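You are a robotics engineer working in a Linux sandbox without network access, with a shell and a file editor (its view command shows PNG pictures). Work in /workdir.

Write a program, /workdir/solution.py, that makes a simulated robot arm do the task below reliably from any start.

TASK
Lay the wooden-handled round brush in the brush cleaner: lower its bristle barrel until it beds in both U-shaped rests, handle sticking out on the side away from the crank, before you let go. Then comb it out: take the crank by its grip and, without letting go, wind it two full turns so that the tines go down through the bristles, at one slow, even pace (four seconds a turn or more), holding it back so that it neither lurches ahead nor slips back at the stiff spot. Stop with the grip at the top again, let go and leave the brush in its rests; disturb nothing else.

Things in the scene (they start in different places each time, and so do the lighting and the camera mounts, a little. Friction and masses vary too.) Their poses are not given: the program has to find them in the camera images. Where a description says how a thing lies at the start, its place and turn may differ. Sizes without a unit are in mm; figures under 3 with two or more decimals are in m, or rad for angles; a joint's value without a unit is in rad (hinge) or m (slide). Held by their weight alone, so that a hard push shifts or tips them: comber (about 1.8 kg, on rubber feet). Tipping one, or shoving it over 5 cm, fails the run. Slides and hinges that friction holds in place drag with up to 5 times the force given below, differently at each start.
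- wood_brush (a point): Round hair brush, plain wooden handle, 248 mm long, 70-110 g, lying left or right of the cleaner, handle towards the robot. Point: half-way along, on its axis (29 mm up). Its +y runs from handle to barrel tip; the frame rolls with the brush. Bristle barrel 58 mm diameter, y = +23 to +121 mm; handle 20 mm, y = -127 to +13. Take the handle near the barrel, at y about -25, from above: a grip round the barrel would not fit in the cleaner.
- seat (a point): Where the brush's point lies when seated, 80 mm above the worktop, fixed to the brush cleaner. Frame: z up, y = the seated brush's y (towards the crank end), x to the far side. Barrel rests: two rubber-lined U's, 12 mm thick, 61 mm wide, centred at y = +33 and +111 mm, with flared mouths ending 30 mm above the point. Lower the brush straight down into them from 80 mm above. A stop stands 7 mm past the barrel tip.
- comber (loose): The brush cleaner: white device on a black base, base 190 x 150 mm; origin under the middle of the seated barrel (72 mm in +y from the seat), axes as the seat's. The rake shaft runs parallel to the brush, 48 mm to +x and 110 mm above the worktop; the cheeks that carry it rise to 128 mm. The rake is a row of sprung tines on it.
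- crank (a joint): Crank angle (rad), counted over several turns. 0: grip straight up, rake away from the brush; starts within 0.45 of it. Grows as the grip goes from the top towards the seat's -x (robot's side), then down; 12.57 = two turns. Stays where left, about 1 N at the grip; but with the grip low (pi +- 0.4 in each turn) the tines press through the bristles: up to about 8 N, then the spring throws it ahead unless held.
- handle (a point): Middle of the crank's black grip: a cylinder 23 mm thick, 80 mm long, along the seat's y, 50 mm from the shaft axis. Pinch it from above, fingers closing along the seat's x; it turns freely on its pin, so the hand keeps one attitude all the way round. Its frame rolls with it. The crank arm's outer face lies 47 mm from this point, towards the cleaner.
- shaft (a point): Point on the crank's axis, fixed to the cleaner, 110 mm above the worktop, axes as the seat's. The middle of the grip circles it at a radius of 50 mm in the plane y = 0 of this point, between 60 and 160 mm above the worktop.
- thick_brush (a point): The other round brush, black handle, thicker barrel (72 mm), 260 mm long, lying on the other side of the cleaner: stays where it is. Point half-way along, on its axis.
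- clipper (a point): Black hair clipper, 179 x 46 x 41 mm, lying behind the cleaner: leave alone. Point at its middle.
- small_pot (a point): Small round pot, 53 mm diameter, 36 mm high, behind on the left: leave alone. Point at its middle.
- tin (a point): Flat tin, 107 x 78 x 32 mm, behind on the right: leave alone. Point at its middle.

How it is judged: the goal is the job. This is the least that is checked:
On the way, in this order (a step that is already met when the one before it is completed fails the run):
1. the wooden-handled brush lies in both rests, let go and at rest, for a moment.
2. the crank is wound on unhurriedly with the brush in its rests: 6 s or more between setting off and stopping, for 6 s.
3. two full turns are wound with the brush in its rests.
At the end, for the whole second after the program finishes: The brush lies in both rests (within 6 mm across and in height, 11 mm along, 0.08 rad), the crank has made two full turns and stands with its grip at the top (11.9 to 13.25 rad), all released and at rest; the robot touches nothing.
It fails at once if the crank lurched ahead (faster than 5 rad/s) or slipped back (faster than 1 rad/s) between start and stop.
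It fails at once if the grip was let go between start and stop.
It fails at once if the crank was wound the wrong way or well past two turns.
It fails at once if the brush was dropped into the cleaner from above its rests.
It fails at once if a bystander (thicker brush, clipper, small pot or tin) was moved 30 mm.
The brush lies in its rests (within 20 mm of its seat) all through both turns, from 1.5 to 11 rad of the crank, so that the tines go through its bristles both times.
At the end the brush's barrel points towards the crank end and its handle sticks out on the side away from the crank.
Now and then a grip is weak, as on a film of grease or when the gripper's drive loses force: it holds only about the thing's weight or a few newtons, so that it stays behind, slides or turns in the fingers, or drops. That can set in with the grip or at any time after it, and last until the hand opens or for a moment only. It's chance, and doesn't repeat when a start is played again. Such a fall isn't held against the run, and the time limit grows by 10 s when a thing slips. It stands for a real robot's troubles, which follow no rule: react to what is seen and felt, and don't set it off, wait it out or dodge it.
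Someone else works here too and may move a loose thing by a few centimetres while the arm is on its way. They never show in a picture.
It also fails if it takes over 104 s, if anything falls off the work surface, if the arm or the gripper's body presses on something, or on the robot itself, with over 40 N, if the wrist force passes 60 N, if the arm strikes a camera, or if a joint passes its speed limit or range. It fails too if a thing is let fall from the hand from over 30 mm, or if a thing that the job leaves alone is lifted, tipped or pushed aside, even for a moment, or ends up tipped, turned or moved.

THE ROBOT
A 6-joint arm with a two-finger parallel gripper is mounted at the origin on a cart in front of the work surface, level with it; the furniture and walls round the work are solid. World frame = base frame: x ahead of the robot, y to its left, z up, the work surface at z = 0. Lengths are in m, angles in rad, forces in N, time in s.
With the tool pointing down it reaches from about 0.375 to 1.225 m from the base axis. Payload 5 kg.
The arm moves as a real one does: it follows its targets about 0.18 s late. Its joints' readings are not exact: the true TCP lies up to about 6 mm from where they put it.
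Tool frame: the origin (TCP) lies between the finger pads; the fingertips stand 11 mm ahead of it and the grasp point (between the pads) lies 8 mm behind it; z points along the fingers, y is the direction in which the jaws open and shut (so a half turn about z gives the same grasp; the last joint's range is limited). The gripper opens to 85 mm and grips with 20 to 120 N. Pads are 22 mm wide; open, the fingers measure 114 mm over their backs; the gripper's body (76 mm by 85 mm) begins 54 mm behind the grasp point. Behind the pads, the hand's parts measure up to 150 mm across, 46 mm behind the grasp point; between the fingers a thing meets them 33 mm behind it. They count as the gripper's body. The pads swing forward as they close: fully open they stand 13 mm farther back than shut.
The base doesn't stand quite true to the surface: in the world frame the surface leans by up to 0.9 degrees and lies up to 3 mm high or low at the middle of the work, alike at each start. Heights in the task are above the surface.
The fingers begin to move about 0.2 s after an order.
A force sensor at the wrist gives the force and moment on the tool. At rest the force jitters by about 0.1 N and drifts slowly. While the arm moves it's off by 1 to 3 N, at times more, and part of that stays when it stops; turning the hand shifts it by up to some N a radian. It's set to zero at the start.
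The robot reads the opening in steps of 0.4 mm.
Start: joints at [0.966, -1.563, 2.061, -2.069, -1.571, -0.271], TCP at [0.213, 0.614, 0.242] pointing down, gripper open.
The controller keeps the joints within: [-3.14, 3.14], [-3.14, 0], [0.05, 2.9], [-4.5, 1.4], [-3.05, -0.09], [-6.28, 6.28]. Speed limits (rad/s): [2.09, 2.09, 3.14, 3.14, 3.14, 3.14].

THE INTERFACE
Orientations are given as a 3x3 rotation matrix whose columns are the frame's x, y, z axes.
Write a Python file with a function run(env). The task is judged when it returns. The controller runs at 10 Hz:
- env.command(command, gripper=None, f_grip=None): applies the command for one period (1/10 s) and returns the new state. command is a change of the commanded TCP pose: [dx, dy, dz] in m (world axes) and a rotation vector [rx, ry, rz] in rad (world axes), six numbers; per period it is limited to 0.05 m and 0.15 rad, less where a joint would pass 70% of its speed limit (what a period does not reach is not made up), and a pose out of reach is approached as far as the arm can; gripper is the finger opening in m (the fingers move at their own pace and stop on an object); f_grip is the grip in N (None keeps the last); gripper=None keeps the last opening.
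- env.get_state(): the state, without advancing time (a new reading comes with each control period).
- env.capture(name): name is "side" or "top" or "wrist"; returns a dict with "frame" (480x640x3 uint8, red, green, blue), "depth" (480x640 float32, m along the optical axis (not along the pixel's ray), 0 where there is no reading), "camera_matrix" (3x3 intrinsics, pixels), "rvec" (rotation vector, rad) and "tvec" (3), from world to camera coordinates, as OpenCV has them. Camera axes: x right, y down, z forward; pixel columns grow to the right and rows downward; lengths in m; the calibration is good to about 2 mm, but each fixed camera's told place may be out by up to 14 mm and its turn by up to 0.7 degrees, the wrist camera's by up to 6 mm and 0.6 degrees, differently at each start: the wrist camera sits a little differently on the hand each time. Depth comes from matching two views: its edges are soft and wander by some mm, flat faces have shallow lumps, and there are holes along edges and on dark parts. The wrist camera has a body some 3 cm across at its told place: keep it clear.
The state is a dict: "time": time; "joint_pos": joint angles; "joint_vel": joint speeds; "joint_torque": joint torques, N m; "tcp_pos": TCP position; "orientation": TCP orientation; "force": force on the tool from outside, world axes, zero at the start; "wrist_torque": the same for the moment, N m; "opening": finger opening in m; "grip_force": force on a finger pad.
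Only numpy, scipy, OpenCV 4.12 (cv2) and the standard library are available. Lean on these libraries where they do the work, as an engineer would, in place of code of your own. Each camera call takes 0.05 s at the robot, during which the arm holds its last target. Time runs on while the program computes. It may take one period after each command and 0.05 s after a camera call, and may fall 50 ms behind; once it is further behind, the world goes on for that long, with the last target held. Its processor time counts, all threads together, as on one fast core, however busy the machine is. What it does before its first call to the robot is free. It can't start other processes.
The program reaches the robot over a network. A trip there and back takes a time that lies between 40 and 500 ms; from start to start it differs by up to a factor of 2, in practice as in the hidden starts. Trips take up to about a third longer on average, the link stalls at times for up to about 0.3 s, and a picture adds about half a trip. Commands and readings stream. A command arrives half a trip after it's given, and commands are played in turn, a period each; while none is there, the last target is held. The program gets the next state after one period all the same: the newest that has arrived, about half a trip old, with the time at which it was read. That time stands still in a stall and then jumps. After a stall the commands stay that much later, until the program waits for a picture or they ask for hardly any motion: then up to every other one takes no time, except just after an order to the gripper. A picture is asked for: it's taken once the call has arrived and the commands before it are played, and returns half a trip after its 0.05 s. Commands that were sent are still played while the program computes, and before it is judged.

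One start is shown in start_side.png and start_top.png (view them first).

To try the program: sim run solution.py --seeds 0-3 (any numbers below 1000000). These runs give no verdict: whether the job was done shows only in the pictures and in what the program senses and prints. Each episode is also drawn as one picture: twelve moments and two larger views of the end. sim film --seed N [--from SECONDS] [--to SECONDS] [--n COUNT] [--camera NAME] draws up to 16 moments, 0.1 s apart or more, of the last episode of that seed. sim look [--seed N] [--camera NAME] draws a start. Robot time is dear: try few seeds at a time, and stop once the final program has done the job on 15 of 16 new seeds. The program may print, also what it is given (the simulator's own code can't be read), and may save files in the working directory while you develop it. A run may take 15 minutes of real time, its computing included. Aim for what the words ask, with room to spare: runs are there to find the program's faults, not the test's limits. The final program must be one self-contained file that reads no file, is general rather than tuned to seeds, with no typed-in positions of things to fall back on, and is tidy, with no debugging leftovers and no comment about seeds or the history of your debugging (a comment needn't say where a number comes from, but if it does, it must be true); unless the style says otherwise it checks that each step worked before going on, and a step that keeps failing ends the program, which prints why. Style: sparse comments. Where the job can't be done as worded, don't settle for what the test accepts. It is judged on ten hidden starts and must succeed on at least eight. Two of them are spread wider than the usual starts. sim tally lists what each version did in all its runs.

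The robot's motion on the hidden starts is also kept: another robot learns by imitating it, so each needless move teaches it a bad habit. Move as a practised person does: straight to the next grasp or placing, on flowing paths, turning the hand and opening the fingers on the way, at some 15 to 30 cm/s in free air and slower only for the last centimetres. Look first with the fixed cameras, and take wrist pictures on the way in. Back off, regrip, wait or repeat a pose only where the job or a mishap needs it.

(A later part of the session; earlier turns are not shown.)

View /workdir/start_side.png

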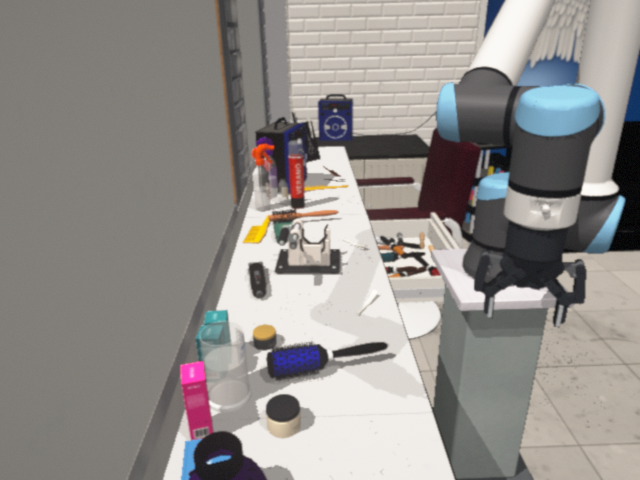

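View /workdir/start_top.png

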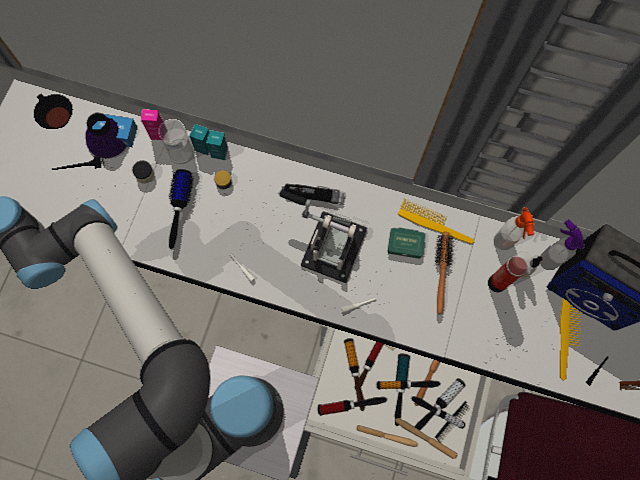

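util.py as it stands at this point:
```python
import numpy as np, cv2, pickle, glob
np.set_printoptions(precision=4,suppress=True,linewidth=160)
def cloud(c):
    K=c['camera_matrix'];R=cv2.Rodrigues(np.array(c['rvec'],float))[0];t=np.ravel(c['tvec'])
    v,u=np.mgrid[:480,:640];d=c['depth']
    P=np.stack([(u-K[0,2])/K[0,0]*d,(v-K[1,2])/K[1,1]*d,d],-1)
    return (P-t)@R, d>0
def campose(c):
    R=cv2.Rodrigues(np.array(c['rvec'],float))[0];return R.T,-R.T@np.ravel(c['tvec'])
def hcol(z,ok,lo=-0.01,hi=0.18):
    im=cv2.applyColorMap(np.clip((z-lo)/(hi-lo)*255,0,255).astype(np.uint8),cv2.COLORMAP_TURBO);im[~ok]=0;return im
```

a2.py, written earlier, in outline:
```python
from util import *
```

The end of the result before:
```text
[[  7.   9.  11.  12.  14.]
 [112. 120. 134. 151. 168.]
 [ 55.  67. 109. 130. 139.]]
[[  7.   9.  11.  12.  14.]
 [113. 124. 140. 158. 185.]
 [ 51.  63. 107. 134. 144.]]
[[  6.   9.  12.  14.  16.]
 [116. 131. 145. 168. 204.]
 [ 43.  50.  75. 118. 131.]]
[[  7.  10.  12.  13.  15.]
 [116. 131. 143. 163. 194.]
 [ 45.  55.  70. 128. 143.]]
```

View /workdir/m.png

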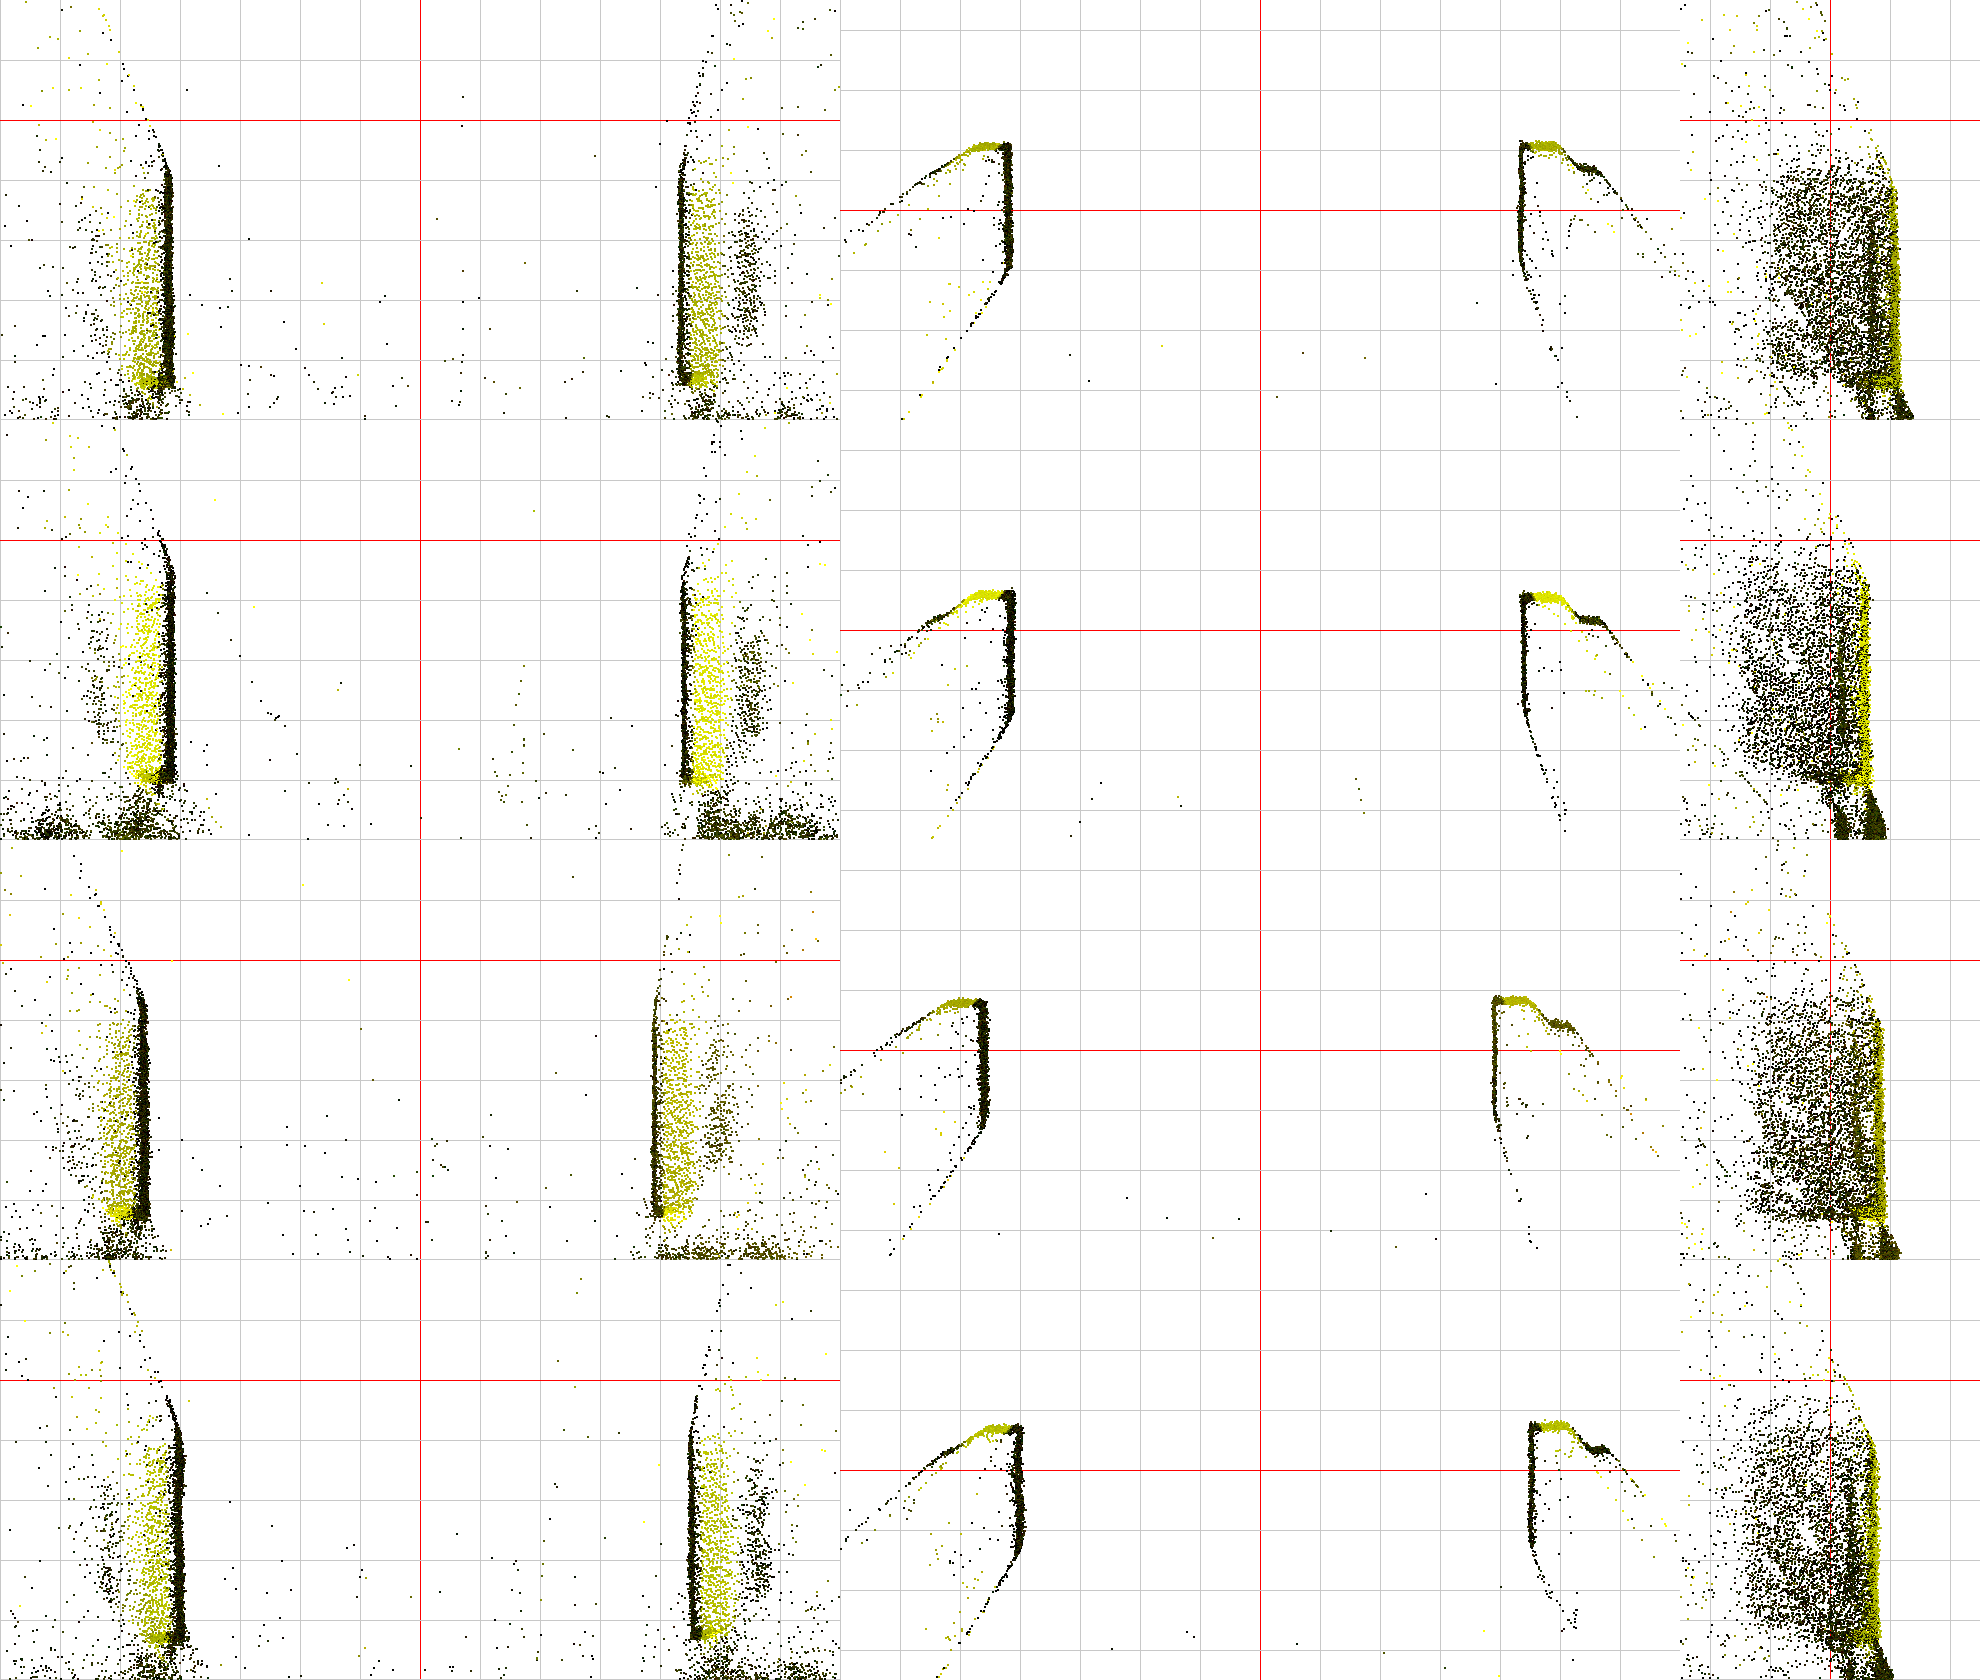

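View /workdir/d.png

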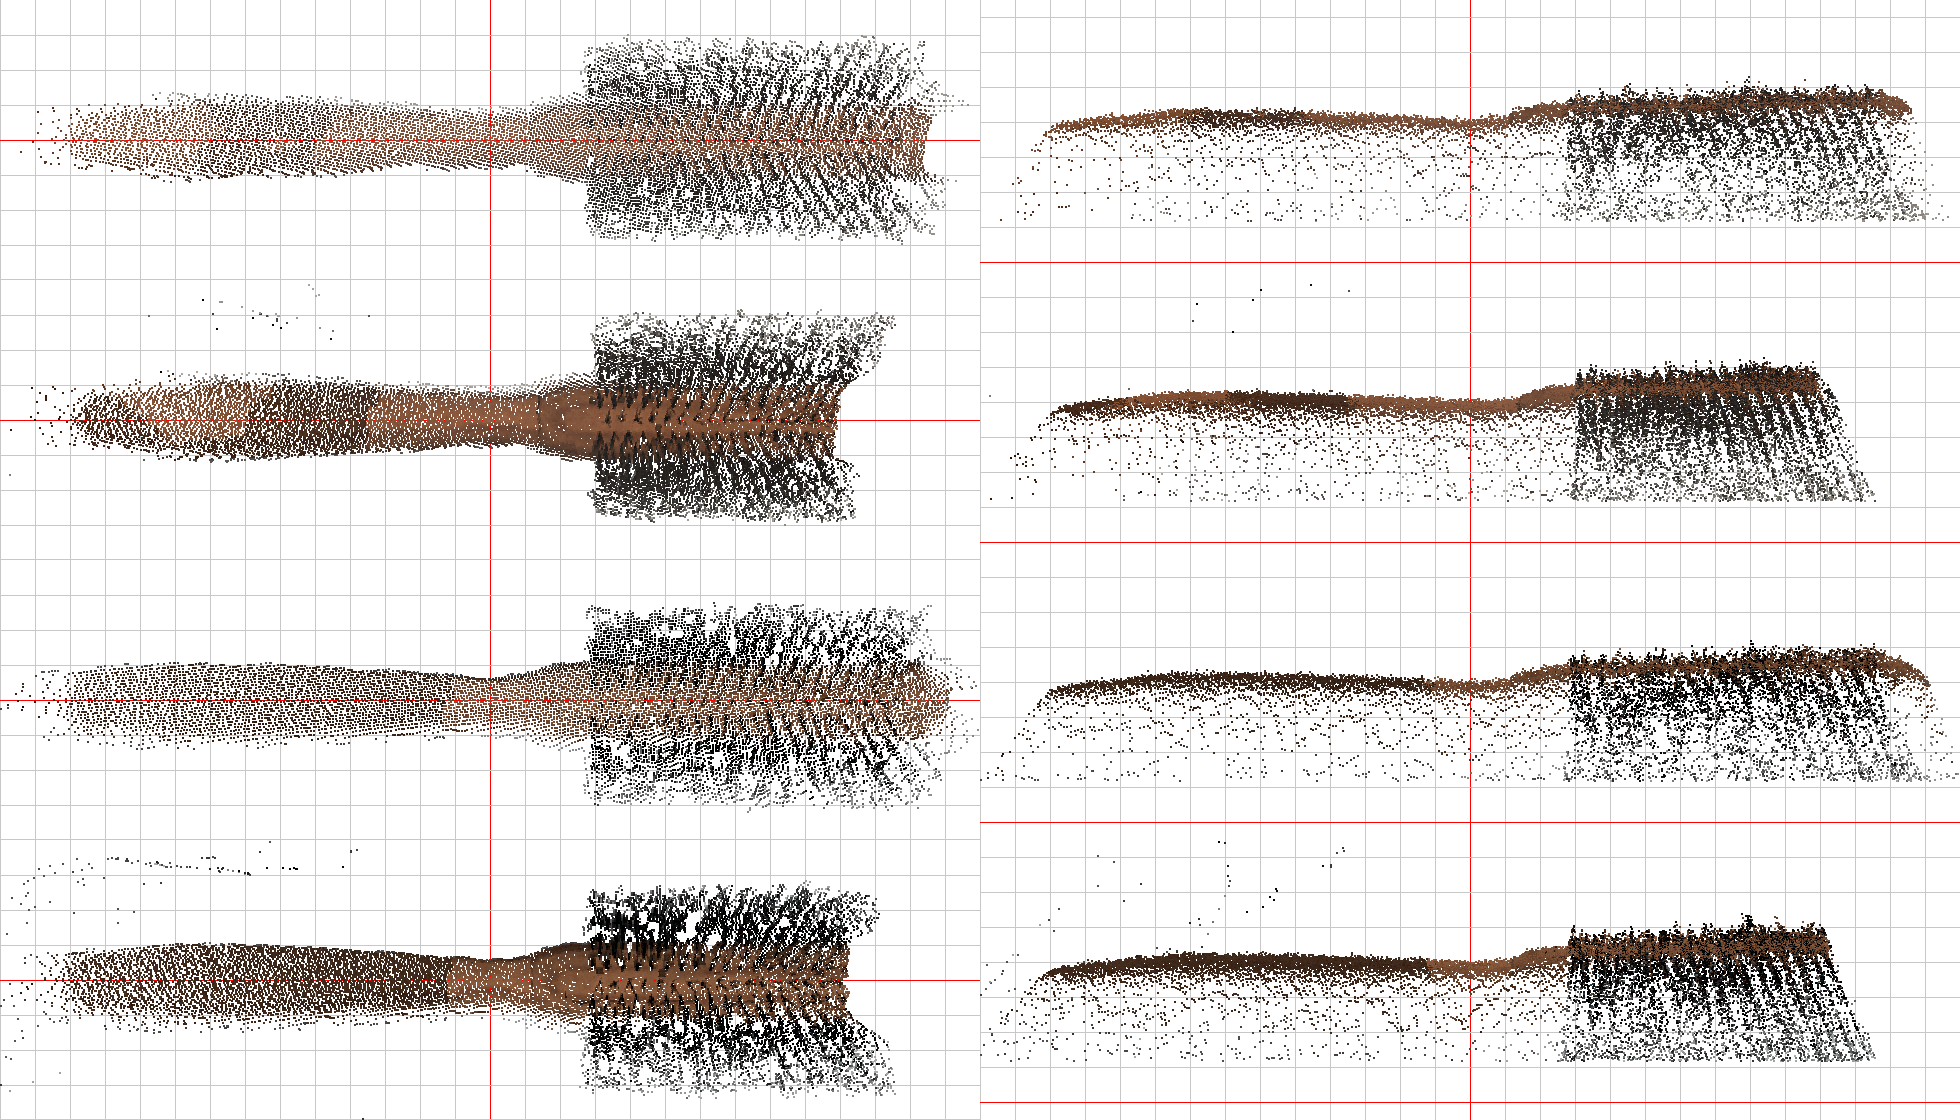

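```bash
cd /workdir; cat > a3.py <<'E'
from util import *
from a2 import scat
from scipy.optimize import least_squares
def plane(P,ok):
    q=P[ok&(abs(P[...,2])<.025)&(P[...,0]<.75)][::7];w=np.ones(len(q),bool)
    for t in (.01,.005,.003,.002,.002):
        A=np.c_[q[:,:2],np.ones(len(q))];c=np.linalg.lstsq(A[w],q[w,2],rcond=None)[0];r=q[:,2]-A@c;w=abs(r)<t
    return c
def cyl(p,x,z,r,y0,y1):
    a=np.hypot(p[:,0]-x,p[:,2]-z)-r;b=np.maximum(y0-p[:,1],p[:,1]-y1)
    return np.minimum(np.maximum(a,b),0)+np.hypot(np.maximum(a,0),np.maximum(b,0))
def sdf(p,th):
    gx,gz=48-50*np.sin(th),110+50*np.cos(th)
    return np.min([cyl(p,48,110,6,0,101),cyl(p,48,110,7.5,-39,39),cyl(p,48,110,18,30.5,47.5),cyl(p,48,110,18,-47.5,-30.5),cyl(p,48,110,11,101,113),cyl(p,gx,gz,11.5,120,200),cyl(p,gx,gz,10,101,113)],0)
allp=[]
for f,init in zip(sorted(glob.glob('data/ex_*')),[(570,115,.27,-.15),(565,-95,-.25,.25)]):
    L=pickle.load(open(f,'rb'));pts=[];x=np.array(init+(0,))
    for tag,c,s,p in L['caps'][3:8]:
        P,ok=cloud(c);pl=plane(P,ok);n=np.r_[-pl[:2],1];n/=np.linalg.norm(n);ex=np.cross([0,1,0],n);ex/=np.linalg.norm(ex);B=np.c_[ex,np.cross(n,ex),n]
        d=c['depth'];g=cv2.dilate(d,np.ones((3,3)))-cv2.erode(d,np.ones((3,3)))
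        q=(P[ok&(g<.005)&(d>.16)]-[0,0,pl[2]])@B*1000
        def loc(q,x):
            cs,sn=np.cos(x[2]),np.sin(x[2]);return (q-[x[0],x[1],x[4]])@np.array([[cs,-sn,0],[sn,cs,0],[0,0,1]])
        t=q[(q[:,2]>100)&(q[:,2]<185)&(q[:,0]<720)][::3]
        if tag!='c4':
          for sc in (10,4,1.5,.7): x=least_squares(lambda x:np.r_[sdf(loc(t,x),x[3]),.1*x[3]],x,loss='cauchy',f_scale=sc,x_scale=[1,1,.01,.02,1]).x
        else: x=least_squares(lambda x:np.r_[sdf(loc(t,x),x[3]),.1*x[3]],x,loss='cauchy',f_scale=1,x_scale=[1,1,.01,.02,1]).x
        print(tag,x);l=loc(q,x);pts.append(l[(abs(l[:,0]-20)<110)&(l[:,1]>-90)&(l[:,1]<215)&(l[:,2]<185)])
    allp.append(np.vstack(pts))
rows=[]
for q in allp:
    a=abs(abs(q[:,1])-39)<5;b=abs(q[:,0]-48)<3;c=abs(q[:,0])<6;e=(q[:,1]>125)&(q[:,1]<195)|(abs(q[:,1]-75)<10)|(abs(q[:,1])<20)
    rows.append(np.hstack([scat(q[a,0],q[a,2],(-90,130,-5,185),4),scat(q[e,0],q[e,2],(-90,130,-5,185),4)]))
    b|=c|(q[:,2]>150)
    rows.append(np.hstack([scat(q[b,1],q[b,2],(-90,215,-5,185),4),scat(q[q[:,2]>60,0],q[q[:,2]>60,1],(-55,80,-60,130),4)]))
cv2.imwrite('m.png',np.vstack(rows[:2]));cv2.imwrite('d.png',np.vstack(rows[2:]))
E
python3 a3.py
```

View /workdir/m.png

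View /workdir/d.png

```text
c1 [570.0573 111.1216   0.2652  -0.0126   0.0287]
c2 [570.0549 111.8969   0.2639   0.       0.0965]
c3m [570.2182 112.0579   0.2654  -0.0158   0.0504]
c3 [570.5164 112.2077   0.2601  -0.1596   0.0539]
c4 [572.4642 113.8014   0.2665  -0.1575  -0.2965]
c1 [536.2258 -80.2361  -0.2236   0.      12.8083]
c2 [535.0403 -84.5217  -0.2171   0.      14.4258]
c3m [531.7094 -98.0015  -0.2327   0.3358  12.8248]
c3 [533.2183 -86.4094  -0.252    0.2721   0.5782]
c4 [534.4379 -86.0603  -0.2565   0.2847   0.5549]
```

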